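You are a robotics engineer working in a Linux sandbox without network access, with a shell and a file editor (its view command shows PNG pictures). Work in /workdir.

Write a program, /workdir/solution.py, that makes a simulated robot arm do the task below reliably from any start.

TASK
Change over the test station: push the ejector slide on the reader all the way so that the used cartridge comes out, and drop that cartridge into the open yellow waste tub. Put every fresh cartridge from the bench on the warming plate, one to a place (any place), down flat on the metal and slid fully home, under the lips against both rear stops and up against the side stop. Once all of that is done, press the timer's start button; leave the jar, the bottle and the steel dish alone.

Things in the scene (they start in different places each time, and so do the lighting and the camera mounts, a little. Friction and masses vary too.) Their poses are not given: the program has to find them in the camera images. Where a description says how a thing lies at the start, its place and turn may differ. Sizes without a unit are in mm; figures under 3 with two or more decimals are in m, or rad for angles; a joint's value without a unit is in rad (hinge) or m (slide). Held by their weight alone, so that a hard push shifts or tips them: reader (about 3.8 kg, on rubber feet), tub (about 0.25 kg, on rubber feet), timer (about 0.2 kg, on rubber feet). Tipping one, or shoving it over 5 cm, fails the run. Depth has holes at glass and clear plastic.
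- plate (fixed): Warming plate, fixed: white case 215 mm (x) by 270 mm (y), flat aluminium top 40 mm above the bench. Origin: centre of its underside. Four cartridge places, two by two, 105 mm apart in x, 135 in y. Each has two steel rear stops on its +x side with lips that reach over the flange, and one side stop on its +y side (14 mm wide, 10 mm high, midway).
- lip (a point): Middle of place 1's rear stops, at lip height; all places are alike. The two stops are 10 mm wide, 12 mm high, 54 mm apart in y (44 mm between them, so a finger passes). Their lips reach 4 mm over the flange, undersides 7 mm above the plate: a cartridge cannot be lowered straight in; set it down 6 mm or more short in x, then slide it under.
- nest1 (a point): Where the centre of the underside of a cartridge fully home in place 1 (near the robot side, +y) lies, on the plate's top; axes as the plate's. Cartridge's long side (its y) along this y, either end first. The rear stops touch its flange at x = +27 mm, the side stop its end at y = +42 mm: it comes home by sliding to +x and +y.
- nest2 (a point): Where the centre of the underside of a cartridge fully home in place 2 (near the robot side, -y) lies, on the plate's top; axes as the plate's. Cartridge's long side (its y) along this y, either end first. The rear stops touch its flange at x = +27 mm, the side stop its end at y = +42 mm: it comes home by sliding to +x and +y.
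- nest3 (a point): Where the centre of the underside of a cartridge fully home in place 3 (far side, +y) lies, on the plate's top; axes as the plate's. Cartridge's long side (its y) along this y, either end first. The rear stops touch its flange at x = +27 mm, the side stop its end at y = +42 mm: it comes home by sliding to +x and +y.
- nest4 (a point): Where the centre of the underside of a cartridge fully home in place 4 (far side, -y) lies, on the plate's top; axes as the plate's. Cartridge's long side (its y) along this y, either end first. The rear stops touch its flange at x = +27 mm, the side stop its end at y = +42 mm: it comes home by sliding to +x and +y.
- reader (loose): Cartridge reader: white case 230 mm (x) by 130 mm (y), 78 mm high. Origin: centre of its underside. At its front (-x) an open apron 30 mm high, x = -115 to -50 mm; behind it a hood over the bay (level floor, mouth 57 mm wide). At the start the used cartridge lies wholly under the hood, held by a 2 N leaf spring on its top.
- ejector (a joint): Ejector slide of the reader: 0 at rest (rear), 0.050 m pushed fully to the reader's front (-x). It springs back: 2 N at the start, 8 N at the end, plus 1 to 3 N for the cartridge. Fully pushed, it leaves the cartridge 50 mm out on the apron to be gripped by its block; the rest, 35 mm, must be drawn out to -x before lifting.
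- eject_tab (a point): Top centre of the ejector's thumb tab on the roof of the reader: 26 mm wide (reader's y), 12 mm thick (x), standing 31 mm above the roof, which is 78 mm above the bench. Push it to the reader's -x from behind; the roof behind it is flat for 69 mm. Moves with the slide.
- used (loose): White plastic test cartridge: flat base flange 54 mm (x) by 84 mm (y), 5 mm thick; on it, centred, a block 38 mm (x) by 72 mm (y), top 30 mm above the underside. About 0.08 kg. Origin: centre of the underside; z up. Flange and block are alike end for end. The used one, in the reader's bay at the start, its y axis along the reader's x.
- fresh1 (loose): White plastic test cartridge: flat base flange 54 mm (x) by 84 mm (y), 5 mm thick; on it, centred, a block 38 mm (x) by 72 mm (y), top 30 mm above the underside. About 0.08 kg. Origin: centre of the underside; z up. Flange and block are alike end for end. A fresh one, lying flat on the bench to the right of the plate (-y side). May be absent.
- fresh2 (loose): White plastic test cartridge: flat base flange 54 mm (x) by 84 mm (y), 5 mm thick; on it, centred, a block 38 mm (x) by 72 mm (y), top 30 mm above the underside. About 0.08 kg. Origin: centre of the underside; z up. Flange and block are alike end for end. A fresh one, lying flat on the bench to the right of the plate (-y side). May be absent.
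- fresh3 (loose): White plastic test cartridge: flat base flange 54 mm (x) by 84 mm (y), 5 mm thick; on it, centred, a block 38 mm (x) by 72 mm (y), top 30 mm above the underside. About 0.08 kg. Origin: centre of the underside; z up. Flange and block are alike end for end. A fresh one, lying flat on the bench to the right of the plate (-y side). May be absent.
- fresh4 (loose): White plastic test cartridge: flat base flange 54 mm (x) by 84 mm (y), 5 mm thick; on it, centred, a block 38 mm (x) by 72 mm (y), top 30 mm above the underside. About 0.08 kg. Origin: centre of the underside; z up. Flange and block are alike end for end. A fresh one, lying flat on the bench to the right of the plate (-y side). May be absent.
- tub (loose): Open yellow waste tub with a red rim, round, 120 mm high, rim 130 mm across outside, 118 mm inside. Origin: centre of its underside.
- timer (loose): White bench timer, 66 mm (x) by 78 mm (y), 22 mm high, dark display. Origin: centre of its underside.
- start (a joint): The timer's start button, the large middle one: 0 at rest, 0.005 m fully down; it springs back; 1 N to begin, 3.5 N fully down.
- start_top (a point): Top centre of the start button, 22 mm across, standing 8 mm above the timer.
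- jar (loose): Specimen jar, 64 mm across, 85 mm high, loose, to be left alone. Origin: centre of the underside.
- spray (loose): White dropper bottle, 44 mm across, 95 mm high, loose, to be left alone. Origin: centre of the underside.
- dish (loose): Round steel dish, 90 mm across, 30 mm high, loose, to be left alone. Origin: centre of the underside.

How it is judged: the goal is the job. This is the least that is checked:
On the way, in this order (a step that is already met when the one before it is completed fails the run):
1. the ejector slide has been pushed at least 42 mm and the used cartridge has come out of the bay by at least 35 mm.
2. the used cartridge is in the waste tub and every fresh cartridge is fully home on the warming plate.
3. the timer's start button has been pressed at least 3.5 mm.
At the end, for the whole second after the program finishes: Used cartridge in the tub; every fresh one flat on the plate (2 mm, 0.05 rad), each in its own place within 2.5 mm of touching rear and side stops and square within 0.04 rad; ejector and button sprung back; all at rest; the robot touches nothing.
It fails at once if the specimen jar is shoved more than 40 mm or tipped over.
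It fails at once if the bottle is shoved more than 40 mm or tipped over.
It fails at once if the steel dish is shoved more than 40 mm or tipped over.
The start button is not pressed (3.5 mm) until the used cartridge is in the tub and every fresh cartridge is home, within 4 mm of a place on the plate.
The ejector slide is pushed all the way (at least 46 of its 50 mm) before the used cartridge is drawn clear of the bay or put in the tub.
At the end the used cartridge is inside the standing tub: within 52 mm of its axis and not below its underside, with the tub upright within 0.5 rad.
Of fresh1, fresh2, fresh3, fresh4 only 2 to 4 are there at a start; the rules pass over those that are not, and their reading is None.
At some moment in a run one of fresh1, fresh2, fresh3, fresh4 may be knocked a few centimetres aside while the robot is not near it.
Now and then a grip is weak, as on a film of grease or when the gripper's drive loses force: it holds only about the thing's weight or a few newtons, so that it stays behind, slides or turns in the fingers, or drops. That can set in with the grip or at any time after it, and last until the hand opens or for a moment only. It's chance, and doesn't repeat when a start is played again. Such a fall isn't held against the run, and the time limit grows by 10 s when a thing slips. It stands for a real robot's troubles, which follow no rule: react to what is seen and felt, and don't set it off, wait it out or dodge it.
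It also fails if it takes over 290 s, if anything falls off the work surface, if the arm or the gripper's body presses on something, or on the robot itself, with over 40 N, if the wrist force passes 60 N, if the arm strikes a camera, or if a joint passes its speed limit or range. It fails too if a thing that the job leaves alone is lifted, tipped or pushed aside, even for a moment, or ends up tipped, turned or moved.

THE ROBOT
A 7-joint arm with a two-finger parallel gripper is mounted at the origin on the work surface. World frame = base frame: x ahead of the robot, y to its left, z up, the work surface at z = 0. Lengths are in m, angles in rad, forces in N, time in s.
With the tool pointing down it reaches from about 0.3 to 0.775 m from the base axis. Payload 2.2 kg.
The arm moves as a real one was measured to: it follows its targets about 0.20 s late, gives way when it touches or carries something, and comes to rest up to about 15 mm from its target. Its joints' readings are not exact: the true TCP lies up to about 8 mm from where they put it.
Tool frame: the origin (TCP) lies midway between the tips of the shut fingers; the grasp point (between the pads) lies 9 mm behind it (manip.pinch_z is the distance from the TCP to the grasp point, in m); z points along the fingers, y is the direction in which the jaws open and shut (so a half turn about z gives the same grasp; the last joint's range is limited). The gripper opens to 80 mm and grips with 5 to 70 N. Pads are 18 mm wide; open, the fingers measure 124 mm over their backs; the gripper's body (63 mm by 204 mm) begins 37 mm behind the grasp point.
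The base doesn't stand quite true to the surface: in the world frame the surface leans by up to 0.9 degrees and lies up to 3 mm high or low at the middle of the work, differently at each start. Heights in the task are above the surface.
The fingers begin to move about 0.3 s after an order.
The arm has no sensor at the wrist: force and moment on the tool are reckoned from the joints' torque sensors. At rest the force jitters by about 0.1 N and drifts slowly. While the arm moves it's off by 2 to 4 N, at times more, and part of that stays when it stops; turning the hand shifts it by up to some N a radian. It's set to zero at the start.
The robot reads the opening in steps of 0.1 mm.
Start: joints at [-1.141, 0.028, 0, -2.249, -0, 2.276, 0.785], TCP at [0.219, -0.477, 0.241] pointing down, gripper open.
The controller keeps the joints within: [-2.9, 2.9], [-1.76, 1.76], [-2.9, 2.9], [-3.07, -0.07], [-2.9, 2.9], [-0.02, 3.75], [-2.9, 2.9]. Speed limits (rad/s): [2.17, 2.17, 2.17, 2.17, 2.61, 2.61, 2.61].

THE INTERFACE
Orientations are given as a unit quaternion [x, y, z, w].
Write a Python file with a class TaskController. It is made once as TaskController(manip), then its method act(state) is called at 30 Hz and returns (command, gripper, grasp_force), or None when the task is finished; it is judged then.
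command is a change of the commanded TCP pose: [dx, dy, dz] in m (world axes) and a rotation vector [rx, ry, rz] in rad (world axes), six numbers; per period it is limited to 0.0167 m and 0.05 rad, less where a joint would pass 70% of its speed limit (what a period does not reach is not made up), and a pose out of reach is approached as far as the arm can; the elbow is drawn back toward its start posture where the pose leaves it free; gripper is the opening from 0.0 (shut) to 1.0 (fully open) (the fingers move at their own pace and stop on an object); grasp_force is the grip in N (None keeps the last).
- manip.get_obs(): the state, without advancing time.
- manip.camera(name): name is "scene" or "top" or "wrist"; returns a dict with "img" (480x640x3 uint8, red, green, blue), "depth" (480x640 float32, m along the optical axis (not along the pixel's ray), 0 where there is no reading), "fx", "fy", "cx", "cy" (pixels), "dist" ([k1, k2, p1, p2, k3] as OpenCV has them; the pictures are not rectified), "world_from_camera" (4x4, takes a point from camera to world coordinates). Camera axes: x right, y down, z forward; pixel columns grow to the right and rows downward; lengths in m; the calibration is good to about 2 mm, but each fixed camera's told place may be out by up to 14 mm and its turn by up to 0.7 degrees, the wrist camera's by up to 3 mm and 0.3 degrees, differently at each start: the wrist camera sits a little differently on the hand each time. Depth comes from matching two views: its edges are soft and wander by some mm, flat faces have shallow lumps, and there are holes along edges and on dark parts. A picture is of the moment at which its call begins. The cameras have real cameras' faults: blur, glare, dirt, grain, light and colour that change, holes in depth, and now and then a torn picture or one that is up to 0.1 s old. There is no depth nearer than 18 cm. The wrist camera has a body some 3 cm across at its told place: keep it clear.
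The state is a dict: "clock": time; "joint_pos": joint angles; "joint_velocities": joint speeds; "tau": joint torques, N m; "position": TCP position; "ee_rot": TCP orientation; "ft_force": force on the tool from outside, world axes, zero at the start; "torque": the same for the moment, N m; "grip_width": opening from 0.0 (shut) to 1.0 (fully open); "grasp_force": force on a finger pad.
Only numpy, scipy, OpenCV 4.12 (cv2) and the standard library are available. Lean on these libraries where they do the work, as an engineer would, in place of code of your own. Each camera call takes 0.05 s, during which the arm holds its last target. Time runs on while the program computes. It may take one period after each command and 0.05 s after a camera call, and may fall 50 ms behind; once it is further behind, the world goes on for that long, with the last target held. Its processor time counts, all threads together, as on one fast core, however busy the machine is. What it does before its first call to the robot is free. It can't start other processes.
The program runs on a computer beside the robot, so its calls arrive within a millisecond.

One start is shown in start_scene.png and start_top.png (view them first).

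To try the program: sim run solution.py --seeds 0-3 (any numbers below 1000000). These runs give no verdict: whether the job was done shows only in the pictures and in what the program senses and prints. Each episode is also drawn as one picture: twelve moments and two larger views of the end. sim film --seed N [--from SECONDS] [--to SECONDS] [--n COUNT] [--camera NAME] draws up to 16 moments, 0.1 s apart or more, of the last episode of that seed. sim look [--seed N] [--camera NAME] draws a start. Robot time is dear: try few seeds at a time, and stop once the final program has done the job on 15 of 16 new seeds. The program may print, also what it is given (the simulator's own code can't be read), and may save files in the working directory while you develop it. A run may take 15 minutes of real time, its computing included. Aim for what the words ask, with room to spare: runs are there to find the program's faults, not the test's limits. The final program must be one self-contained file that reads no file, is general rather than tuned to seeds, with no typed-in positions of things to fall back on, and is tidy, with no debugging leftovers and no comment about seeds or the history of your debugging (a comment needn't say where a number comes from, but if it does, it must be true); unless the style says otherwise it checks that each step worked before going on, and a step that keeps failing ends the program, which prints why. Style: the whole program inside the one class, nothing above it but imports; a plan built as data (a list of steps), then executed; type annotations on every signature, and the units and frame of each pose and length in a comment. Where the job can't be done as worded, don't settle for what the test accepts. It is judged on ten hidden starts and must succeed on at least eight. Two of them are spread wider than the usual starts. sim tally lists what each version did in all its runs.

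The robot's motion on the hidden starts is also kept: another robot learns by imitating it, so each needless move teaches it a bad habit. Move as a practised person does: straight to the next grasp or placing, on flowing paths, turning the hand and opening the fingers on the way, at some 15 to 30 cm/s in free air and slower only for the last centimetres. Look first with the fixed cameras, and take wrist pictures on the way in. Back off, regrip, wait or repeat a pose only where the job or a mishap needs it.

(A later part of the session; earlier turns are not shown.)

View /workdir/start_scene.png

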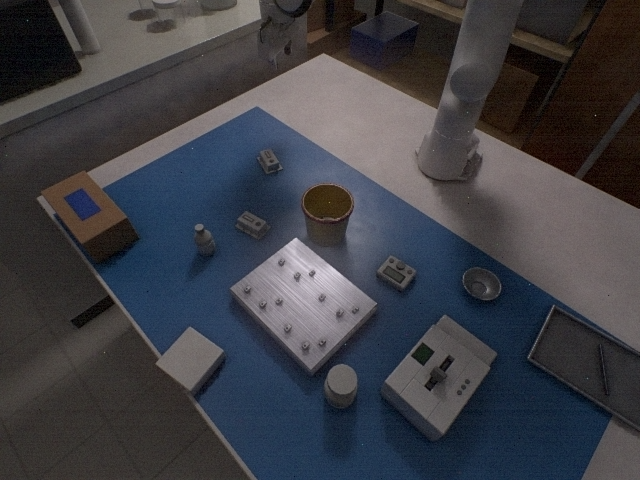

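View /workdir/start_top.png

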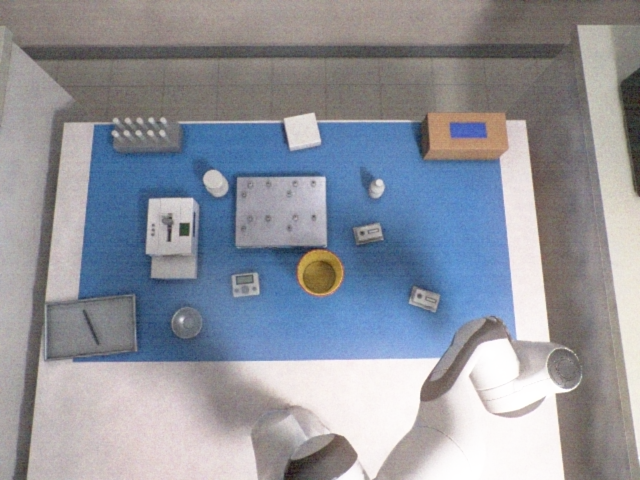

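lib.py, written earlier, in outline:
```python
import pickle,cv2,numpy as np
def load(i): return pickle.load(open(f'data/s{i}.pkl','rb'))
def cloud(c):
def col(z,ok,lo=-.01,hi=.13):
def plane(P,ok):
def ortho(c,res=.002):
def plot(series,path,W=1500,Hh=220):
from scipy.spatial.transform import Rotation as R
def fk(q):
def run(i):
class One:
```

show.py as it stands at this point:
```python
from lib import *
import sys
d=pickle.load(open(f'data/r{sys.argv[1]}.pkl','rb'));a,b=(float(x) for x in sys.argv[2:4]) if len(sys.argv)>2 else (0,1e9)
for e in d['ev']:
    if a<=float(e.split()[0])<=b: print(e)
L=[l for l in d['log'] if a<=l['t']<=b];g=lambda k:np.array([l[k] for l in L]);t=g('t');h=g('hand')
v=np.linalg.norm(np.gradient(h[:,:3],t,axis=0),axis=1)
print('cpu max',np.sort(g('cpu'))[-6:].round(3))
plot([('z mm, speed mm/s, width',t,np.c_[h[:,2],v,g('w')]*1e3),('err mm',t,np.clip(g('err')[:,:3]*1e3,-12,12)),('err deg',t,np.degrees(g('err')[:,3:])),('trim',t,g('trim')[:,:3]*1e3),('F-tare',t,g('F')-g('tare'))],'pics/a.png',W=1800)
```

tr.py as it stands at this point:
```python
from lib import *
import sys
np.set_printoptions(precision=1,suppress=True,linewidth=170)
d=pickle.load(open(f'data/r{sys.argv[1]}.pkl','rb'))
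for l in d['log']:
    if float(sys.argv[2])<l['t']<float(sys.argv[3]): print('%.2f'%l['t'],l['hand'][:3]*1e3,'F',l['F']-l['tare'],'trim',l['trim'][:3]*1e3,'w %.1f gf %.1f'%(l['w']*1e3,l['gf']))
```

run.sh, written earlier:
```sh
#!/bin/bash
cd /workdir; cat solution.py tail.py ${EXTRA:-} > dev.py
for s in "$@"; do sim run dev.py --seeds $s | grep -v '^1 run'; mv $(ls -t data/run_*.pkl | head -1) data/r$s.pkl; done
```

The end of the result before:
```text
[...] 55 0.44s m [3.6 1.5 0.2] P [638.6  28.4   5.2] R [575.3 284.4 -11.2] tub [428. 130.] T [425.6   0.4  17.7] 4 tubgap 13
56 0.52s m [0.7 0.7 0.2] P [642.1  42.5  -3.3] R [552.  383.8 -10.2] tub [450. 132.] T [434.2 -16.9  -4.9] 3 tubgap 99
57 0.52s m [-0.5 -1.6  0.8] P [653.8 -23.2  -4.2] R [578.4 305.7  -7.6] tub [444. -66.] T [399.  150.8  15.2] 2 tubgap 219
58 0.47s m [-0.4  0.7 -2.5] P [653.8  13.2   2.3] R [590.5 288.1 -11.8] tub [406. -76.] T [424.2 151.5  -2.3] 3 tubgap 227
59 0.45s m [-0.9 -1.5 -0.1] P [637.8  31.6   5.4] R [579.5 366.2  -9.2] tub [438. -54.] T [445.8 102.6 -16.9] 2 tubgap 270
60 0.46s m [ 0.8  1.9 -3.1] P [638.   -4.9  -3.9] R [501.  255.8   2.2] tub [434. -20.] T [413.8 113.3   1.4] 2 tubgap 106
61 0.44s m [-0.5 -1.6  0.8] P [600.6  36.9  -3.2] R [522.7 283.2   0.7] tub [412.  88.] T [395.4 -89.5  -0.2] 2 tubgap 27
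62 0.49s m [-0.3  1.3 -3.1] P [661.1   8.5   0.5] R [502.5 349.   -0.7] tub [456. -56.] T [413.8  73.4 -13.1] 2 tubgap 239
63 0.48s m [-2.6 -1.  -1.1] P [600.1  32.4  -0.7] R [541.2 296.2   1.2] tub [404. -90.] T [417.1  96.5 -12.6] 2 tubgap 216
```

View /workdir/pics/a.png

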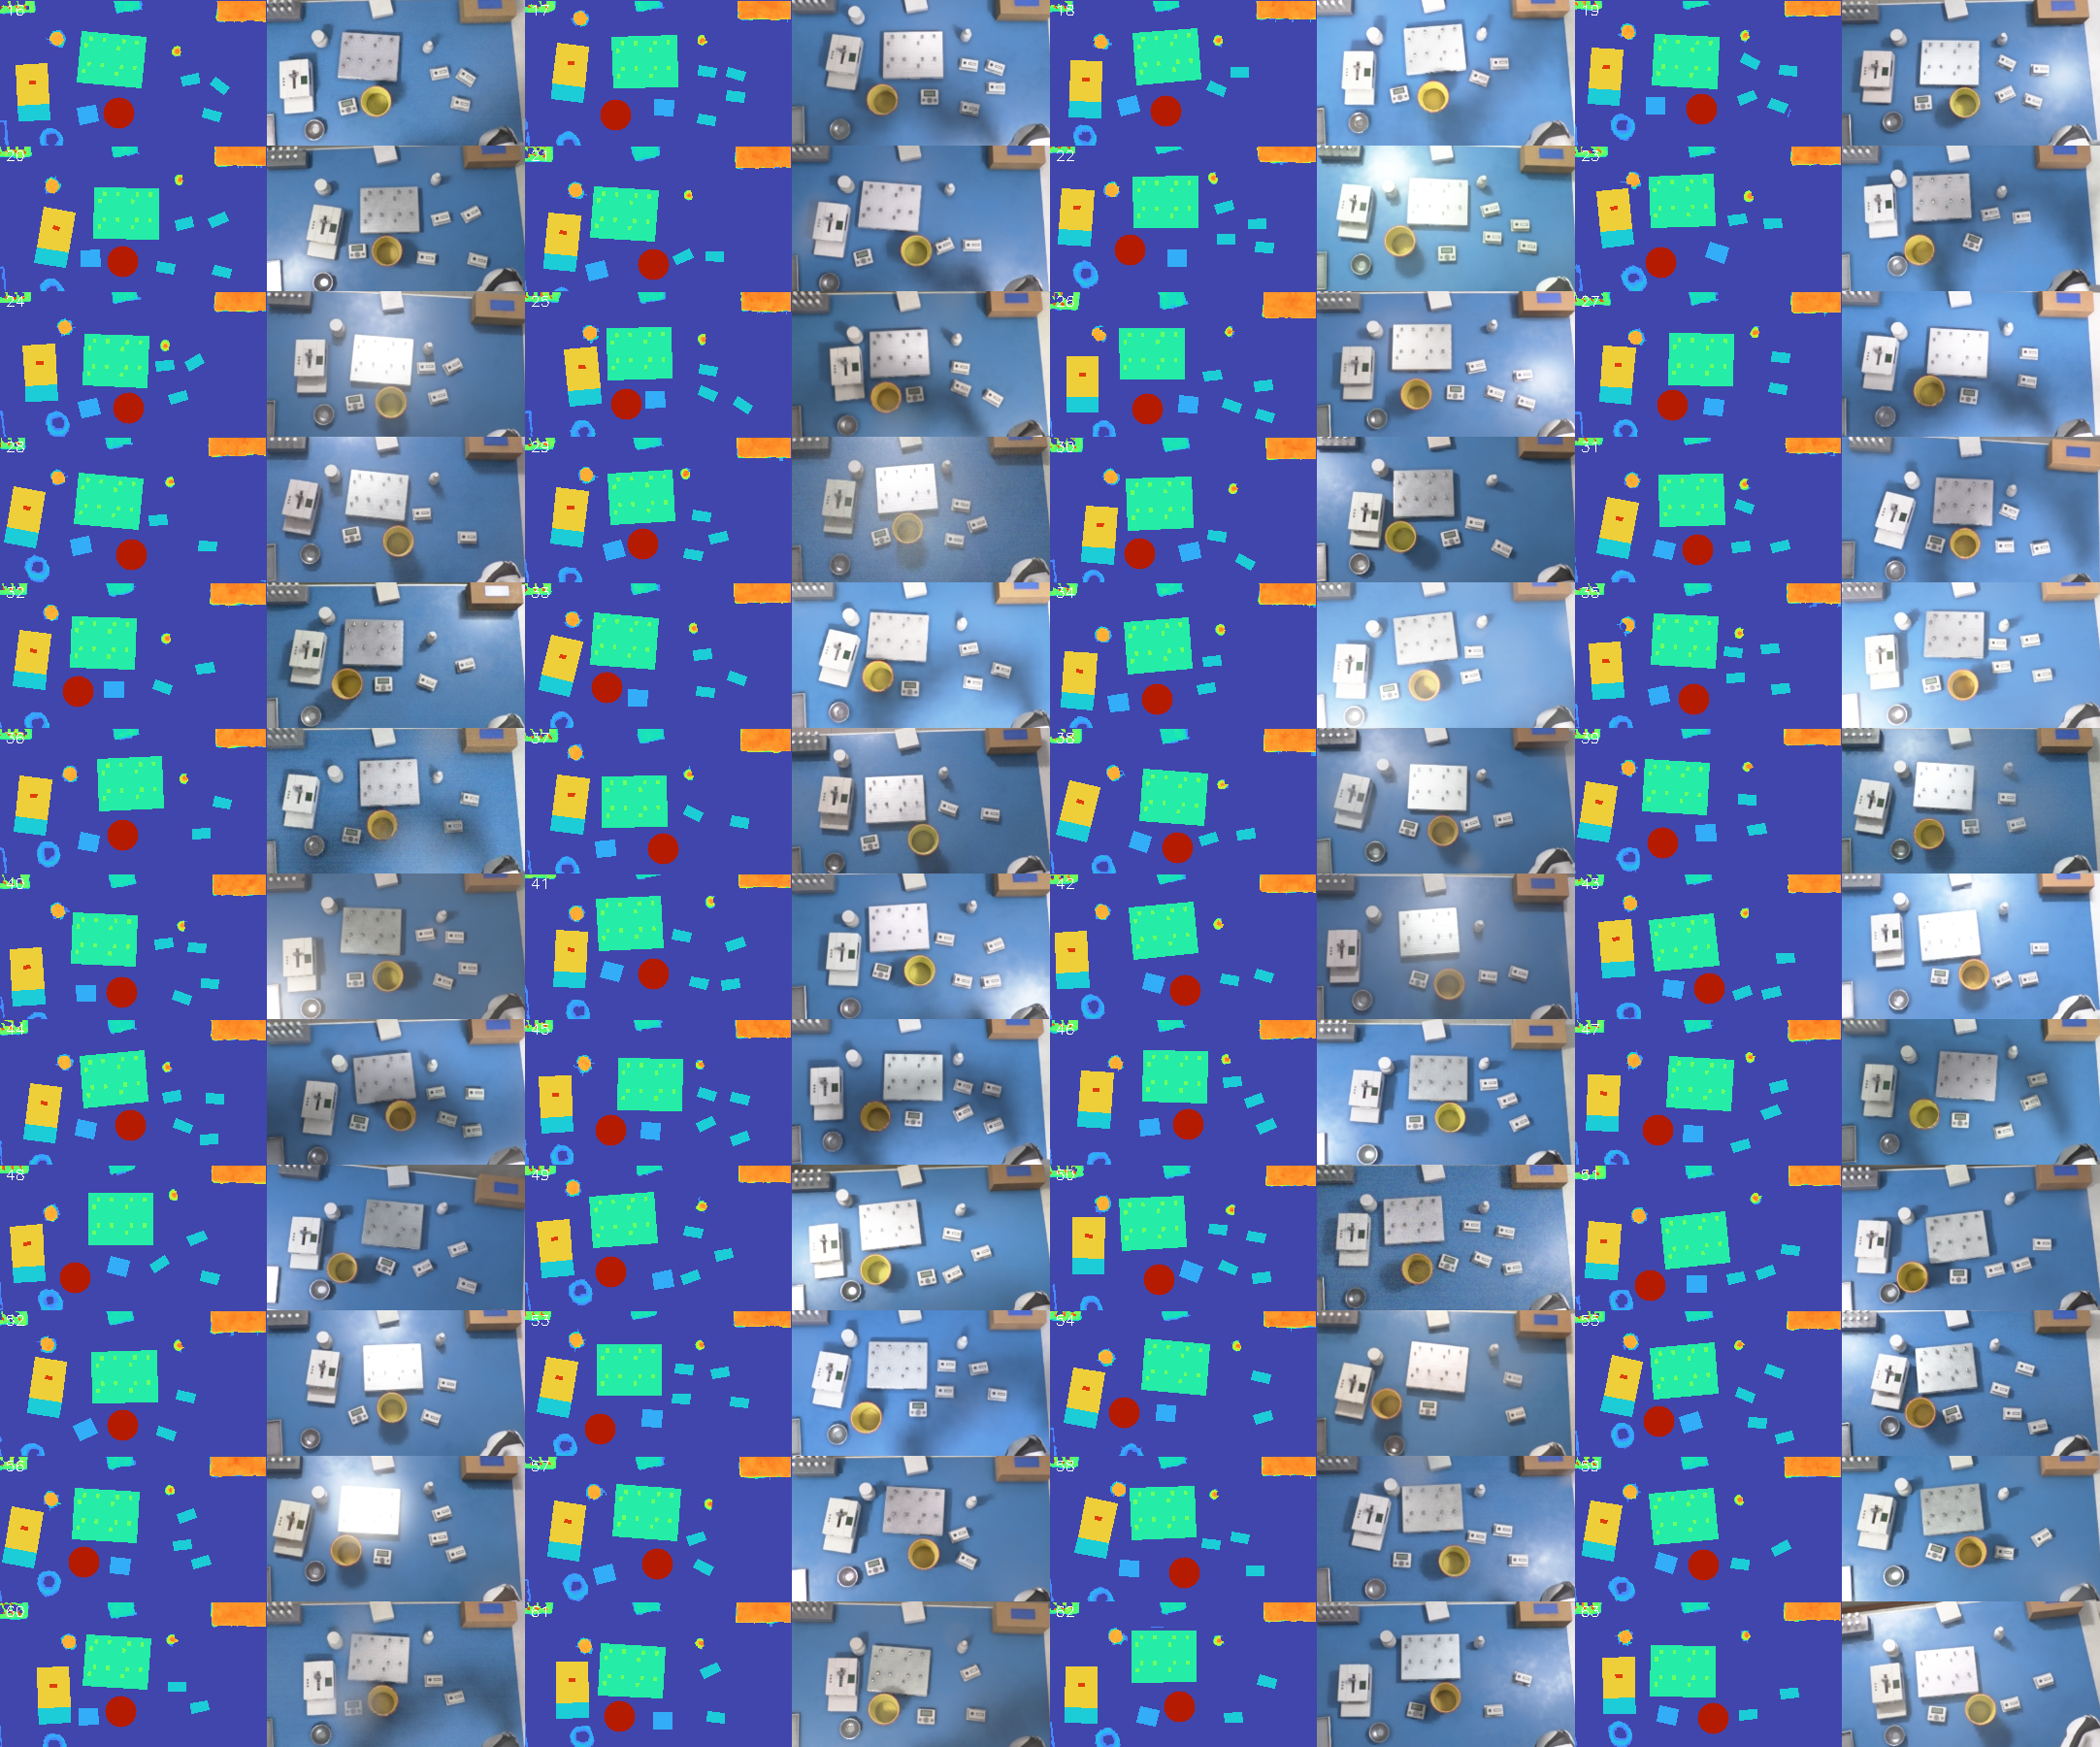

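```bash
cd /workdir; cat > who.py <<'E'
class TaskController:
    def __init__(s,m): s.m=m
    def act(s,st): print('CAM %.5f'%s.m.camera('top')['world_from_camera'][0,3])
E
sim run who.py --seeds 106-121 | grep -E '^seed|CAM' | cut -c1-16 | paste - - > who.txt; python3 - <<'E'
from lib import *
W=open('who.txt').read().splitlines()
for i in(23,24,25,30,35):
    k='%.5f'%load(i)['top'][0]['world_from_camera'][0,3];print(i,[w for w in W if k in w])
E
```

```text
23 ['seed 107: ran (1\t    CAM 0.28078']
24 ['seed 108: ran (1\t    CAM 0.28898']
25 ['seed 111: ran (1\t    CAM 0.31632']
30 ['seed 114: ran (1\t    CAM 0.29392']
35 ['seed 118: ran (1\t    CAM 0.28398']
```

```bash
cd /workdir; ./run.sh 108 111 114 118; cat > bump.py <<'E'
from lib import *
import sys
np.set_printoptions(precision=1,suppress=True)
for s in sys.argv[1:]:
    d=pickle.load(open(f'data/r{s}.pkl','rb'));L=d['log']
    f=np.array([0 if l['contact'] else np.linalg.norm(l['F']-l['tare']) for l in L]);t=np.array([l['t'] for l in L])
    q=np.array([l['q'] for l in L])
    print(s,'free-air force >4.5 at',[(round(float(t[i]),1),round(float(f[i]),1)) for i in np.where(f>4.5)[0][::3]],'q7',q[:,6].min().round(2),q[:,6].max().round(2),'q4max',q[:,3].max().round(2))
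E
python3 bump.py 108 111 114 118; python3 show.py 111 4 14 >/dev/null; sim film --seed 108 --from 14 --to 26 --n 12 --camera scene
```

View /workdir/pics/a.png

```text
seed 108: ran (45.15 s, 0.3 s of it while the program computed)
  peaks (forces smoothed over 0.04 s; joint_speed as a share of its limit): {'wrist_N': 16.75, 'joint_speed': 0.58}
  printed:
    Done: used cartridge in the tub, 3 fresh ones home, timer started.
seed 108 drawn, picture: /workdir/pics/film_98_108.png
seed 111: ran (51.62 s, 0.43 s of it while the program computed)
  peaks (forces smoothed over 0.04 s; joint_speed as a share of its limit): {'wrist_N': 15.33, 'joint_speed': 0.57}
  printed:
    34.0 s, load the warming plate, try 1: the cartridge slipped out of the grip
    Done: used cartridge in the tub, 3 fresh ones home, timer started.
seed 111 drawn, picture: /workdir/pics/film_99_111.png
seed 114: ran (41.96 s, 0.47 s of it while the program computed)
  peaks (forces smoothed over 0.04 s; joint_speed as a share of its limit): {'wrist_N': 14.21, 'joint_speed': 0.67}
  printed:
    30.1 s, load the warming plate, try 1: the cartridge did not meet the plate
    Done: used cartridge in the tub, 2 fresh ones home, timer started.
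seed 114 drawn, picture: /workdir/pics/film_100_114.png
seed 118: ran (54.86 s, 0.38 s of it while the program computed)
  peaks (forces smoothed over 0.04 s; joint_speed as a share of its limit): {'wrist_N': 16.19, 'joint_speed': 0.62}
  printed:
    Done: used cartridge in the tub, 4 fresh ones home, timer started.
seed 118 drawn, picture: /workdir/pics/film_101_118.png
108 free-air force >4.5 at [] q7 0.27 2.51 q4max -1.58
111 free-air force >4.5 at [(7.1, 5.4)] q7 -1.24 2.23 q4max -1.62
114 free-air force >4.5 at [(7.1, 6.7)] q7 -1.18 1.57 q4max -1.66
118 free-air force >4.5 at [(7.4, 6.2)] q7 -1.73 1.4 q4max -1.48
picture: /workdir/pics/part_1_108.png
```

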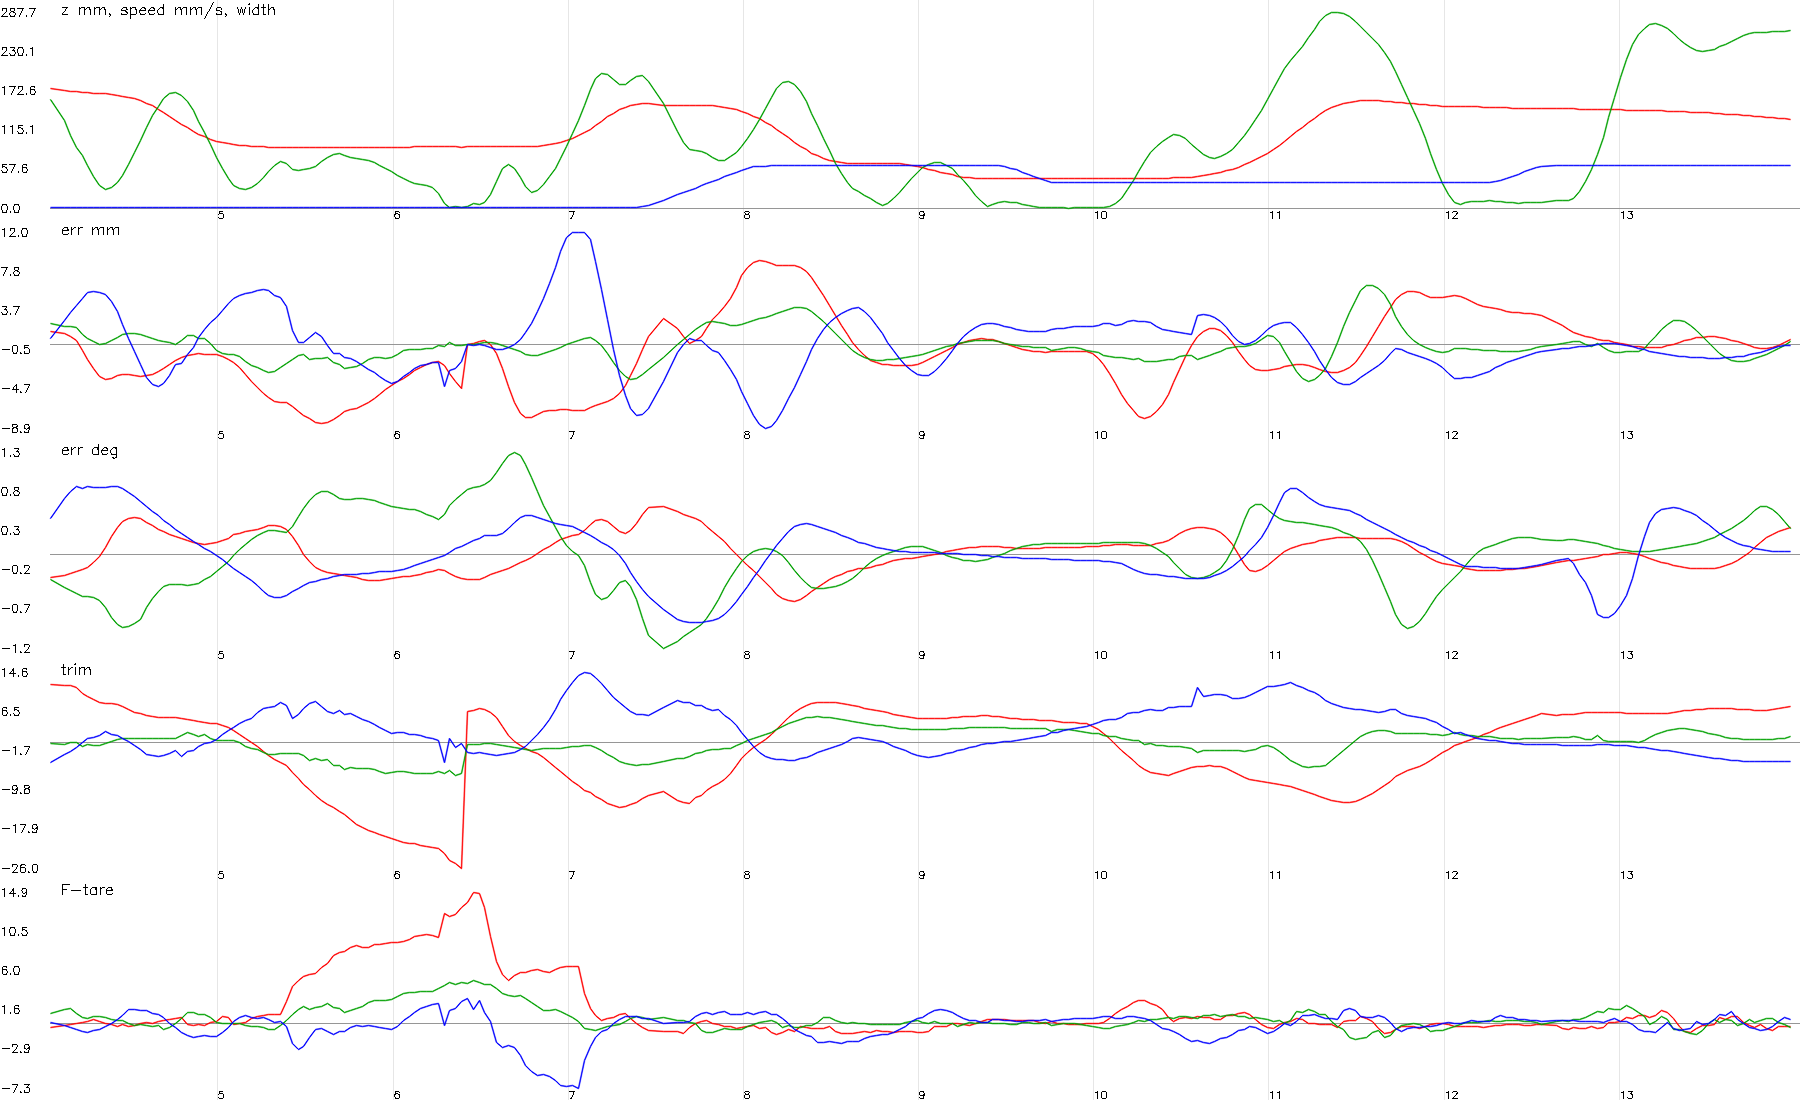

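```bash
cd /workdir; python3 tr.py 114 28 30.2 | awk 'NR%4==0'; python3 show.py 114 29 38 | grep -v trace; python3 show.py 108 | grep -E '> _grasp|< _grasp';python3 show.py 118 | grep -E '> _grasp|< _grasp'
```

View /workdir/pics/film_98_108.png

```text
28.13 [550.7 -55.   62.8] F [-1.3 -0.2  0.3] trim [ 3.2 -1.2  1.7] w 37.6 gf 8.9
28.27 [551.4 -55.3  60.6] F [-2.1 -0.2  1.3] trim [ 1.9 -0.9  0. ] w 37.7 gf 8.9
28.40 [551.6 -55.4  58.7] F [-1.9 -0.7  1.6] trim [ 0.9 -0.7 -2.1] w 37.7 gf 8.9
28.53 [551.2 -55.3  54.2] F [-0.6 -0.3  1.6] trim [ 0.3 -0.6 -3.2] w 37.7 gf 8.9
28.67 [550.  -55.3  48.3] F [-0.7 -0.4  1.6] trim [ 0.5 -0.5 -3. ] w 37.7 gf 8.9
28.80 [549.2 -55.3  44.6] F [-0.7 -0.7  1.5] trim [ 0.6 -0.2 -2.4] w 37.7 gf 8.9
28.93 [549.1 -55.4  43.9] F [-0.8 -1.   1.4] trim [ 0.8 -0.1 -2. ] w 37.7 gf 8.9
29.07 [549.1 -55.4  43.9] F [-0.9 -0.9  1.7] trim [ 1.   0.1 -1.4] w 37.7 gf 8.9
29.20 [549.1 -55.4  43.9] F [-0.9 -0.8  1.8] trim [ 1.2  0.3 -0.8] w 37.7 gf 8.9
29.33 [549.1 -55.4  43.9] F [-0.9 -0.9  1.8] trim [ 1.4  0.6 -0.3] w 37.7 gf 8.9
29.47 [549.1 -55.3  43.9] F [-0.9 -0.9  1.7] trim [1.7 0.7 0.3] w 37.7 gf 8.9
29.60 [549.1 -55.2  43.9] F [-0.7 -1.2  1.3] trim [1.9 0.8 0.9] w 37.7 gf 8.9
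29.73 [549.1 -55.1  43.9] F [-1.  -1.2  1.5] trim [2.1 0.7 1.5] w 37.7 gf 8.9
29.87 [549.1 -54.9  43.9] F [-1.  -1.3  1.5] trim [2.3 0.7 2.2] w 37.7 gf 8.9
30.00 [549.1 -54.8  43.9] F [-1.  -1.3  1.4] trim [2.5 0.6 2.8] w 37.7 gf 8.9
30.13 [549.2 -54.7  43.9] F [-1.  -1.3  1.2] trim [ 0.6 -1.8  2.3] w 37.7 gf 8.9
30.07 !! _touch_down the cartridge did not meet the plate
30.07 > _back_off
31.33 < _back_off [554.3 -56.2  90.5] F [0. 0. 0.] w 61.9
31.33 > _search
31.90   see_plate [ 1.1 -0.6]
31.90   FIT 408 [547. -51.  70.] (array([547.8, -54.8,  40. ]), array([0., 0., 1.]), 3)
31.90 < _search [547.8 -55.  181.2] F [ 0.5 -0.3 -0.1] w 79.3
31.90   FIT 414 [548. -51.  70.] (array([548. , -54.9,  40. ]), array([0., 0., 1.]), 3)
32.17   FIT 411 [548. -51.  70.] (array([547.8, -55.1,  40. ]), array([0., 0., 1.]), 3)
32.17   see_plate [ 0.9 -0.8]
32.17 register [ 0.9 -0.7] dyaw -0.0 tilt [22.4 -7.3]
32.17 > _grasp 0.038 0.0
34.18 < _grasp [547.9 -54.5  54.7] F [-1.1 -0.3 -0.3] w 37.6
34.18 > _slide_home
34.18 > _push
35.18 < _push [564.  -46.8  54.7] F [-8.4 -6.5  4.6] w 37.4
35.18 < _slide_home [564.  -46.8  54.7] F [-8.4 -6.5  4.6] w 37.4
35.18 SEAT [ 1.9  0.2 -0.3]
35.18 > _let_go
35.58 < _let_go [563.9 -45.   54.3] F [-1.9 -0.9 -1.2] w 43.6
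35.58 > _check_home 1
36.45   see_plate [0.1 0.4]
36.45 < _check_home [551.2 -54.8 155.2] F [-0.4  0.1 -0.4] w 53.9
36.45 > _start_timer
37.32 register [ 4.7 -0.6] dyaw -11.6 tilt [21.6 -6.5]
37.93 > _audit
cpu max [0.023 0.027 0.032 0.062 0.206 0.413]
7.78 > _grasp 0.038 0.0
9.99 < _grasp [483.1 308.   44.1] F [-0.6  0.8 -1.7] w 37.6
14.96 > _grasp 0.038 0.0
16.81 < _grasp [ 451.6 -258.8   14.7] F [-0.4 -1.   0.4] w 37.4
23.88 > _grasp 0.038 0.0
25.86 < _grasp [ 595.  -325.1   14.7] F [ 0.7  4.  -0. ] w 37.4
32.46 > _grasp 0.072 0.41
34.54 < _grasp [ 581.8 -202.7   14.1] F [-0.1 -1.1 -2.4] w 71.3
7.87 > _grasp 0.038 0.0
10.08 < _grasp [455.  345.2  44.1] F [ 0.8 -0.8 -1.3] w 37.6
15.15 > _grasp 0.038 0.0
17.03 < _grasp [ 495.7 -184.8   14.5] F [0.7 1.2 1.2] w 37.6
23.83 > _grasp 0.038 0.0
25.78 < _grasp [ 614.9 -324.7   14.9] F [ 0.4  2.3 -0.9] w 37.6
32.67 > _grasp 0.038 0.0
34.78 < _grasp [ 431.9 -420.8   14.7] F [ 0.7 -1.8  0.2] w 37.4
42.55 > _grasp 0.072 0.25
44.47 < _grasp [ 601.1 -172.5   14.1] F [-1.7 -2.2 -0.1] w 71.3
```

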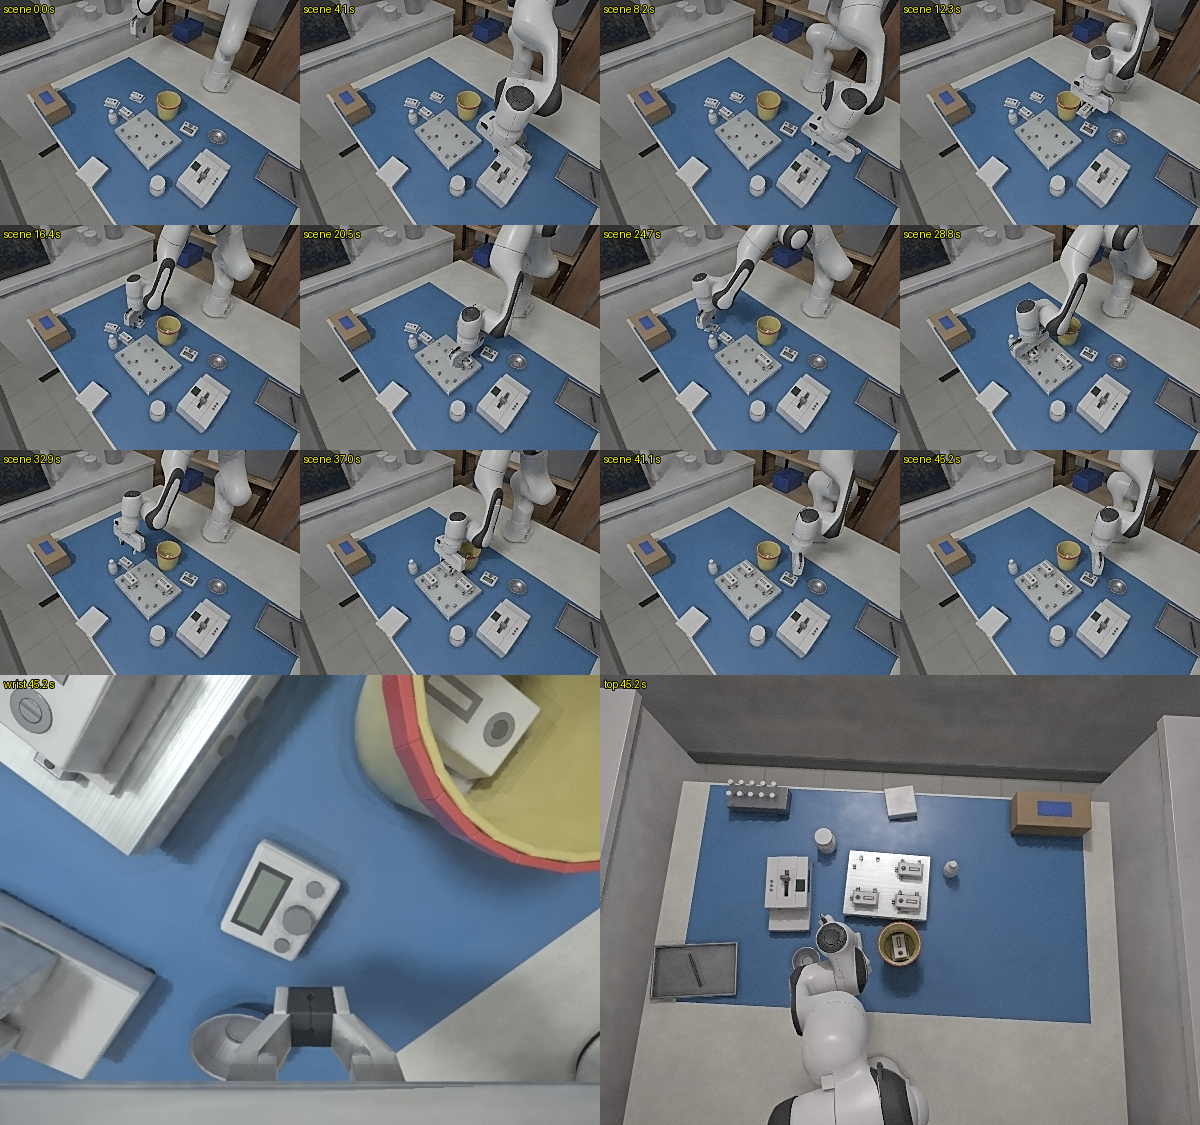

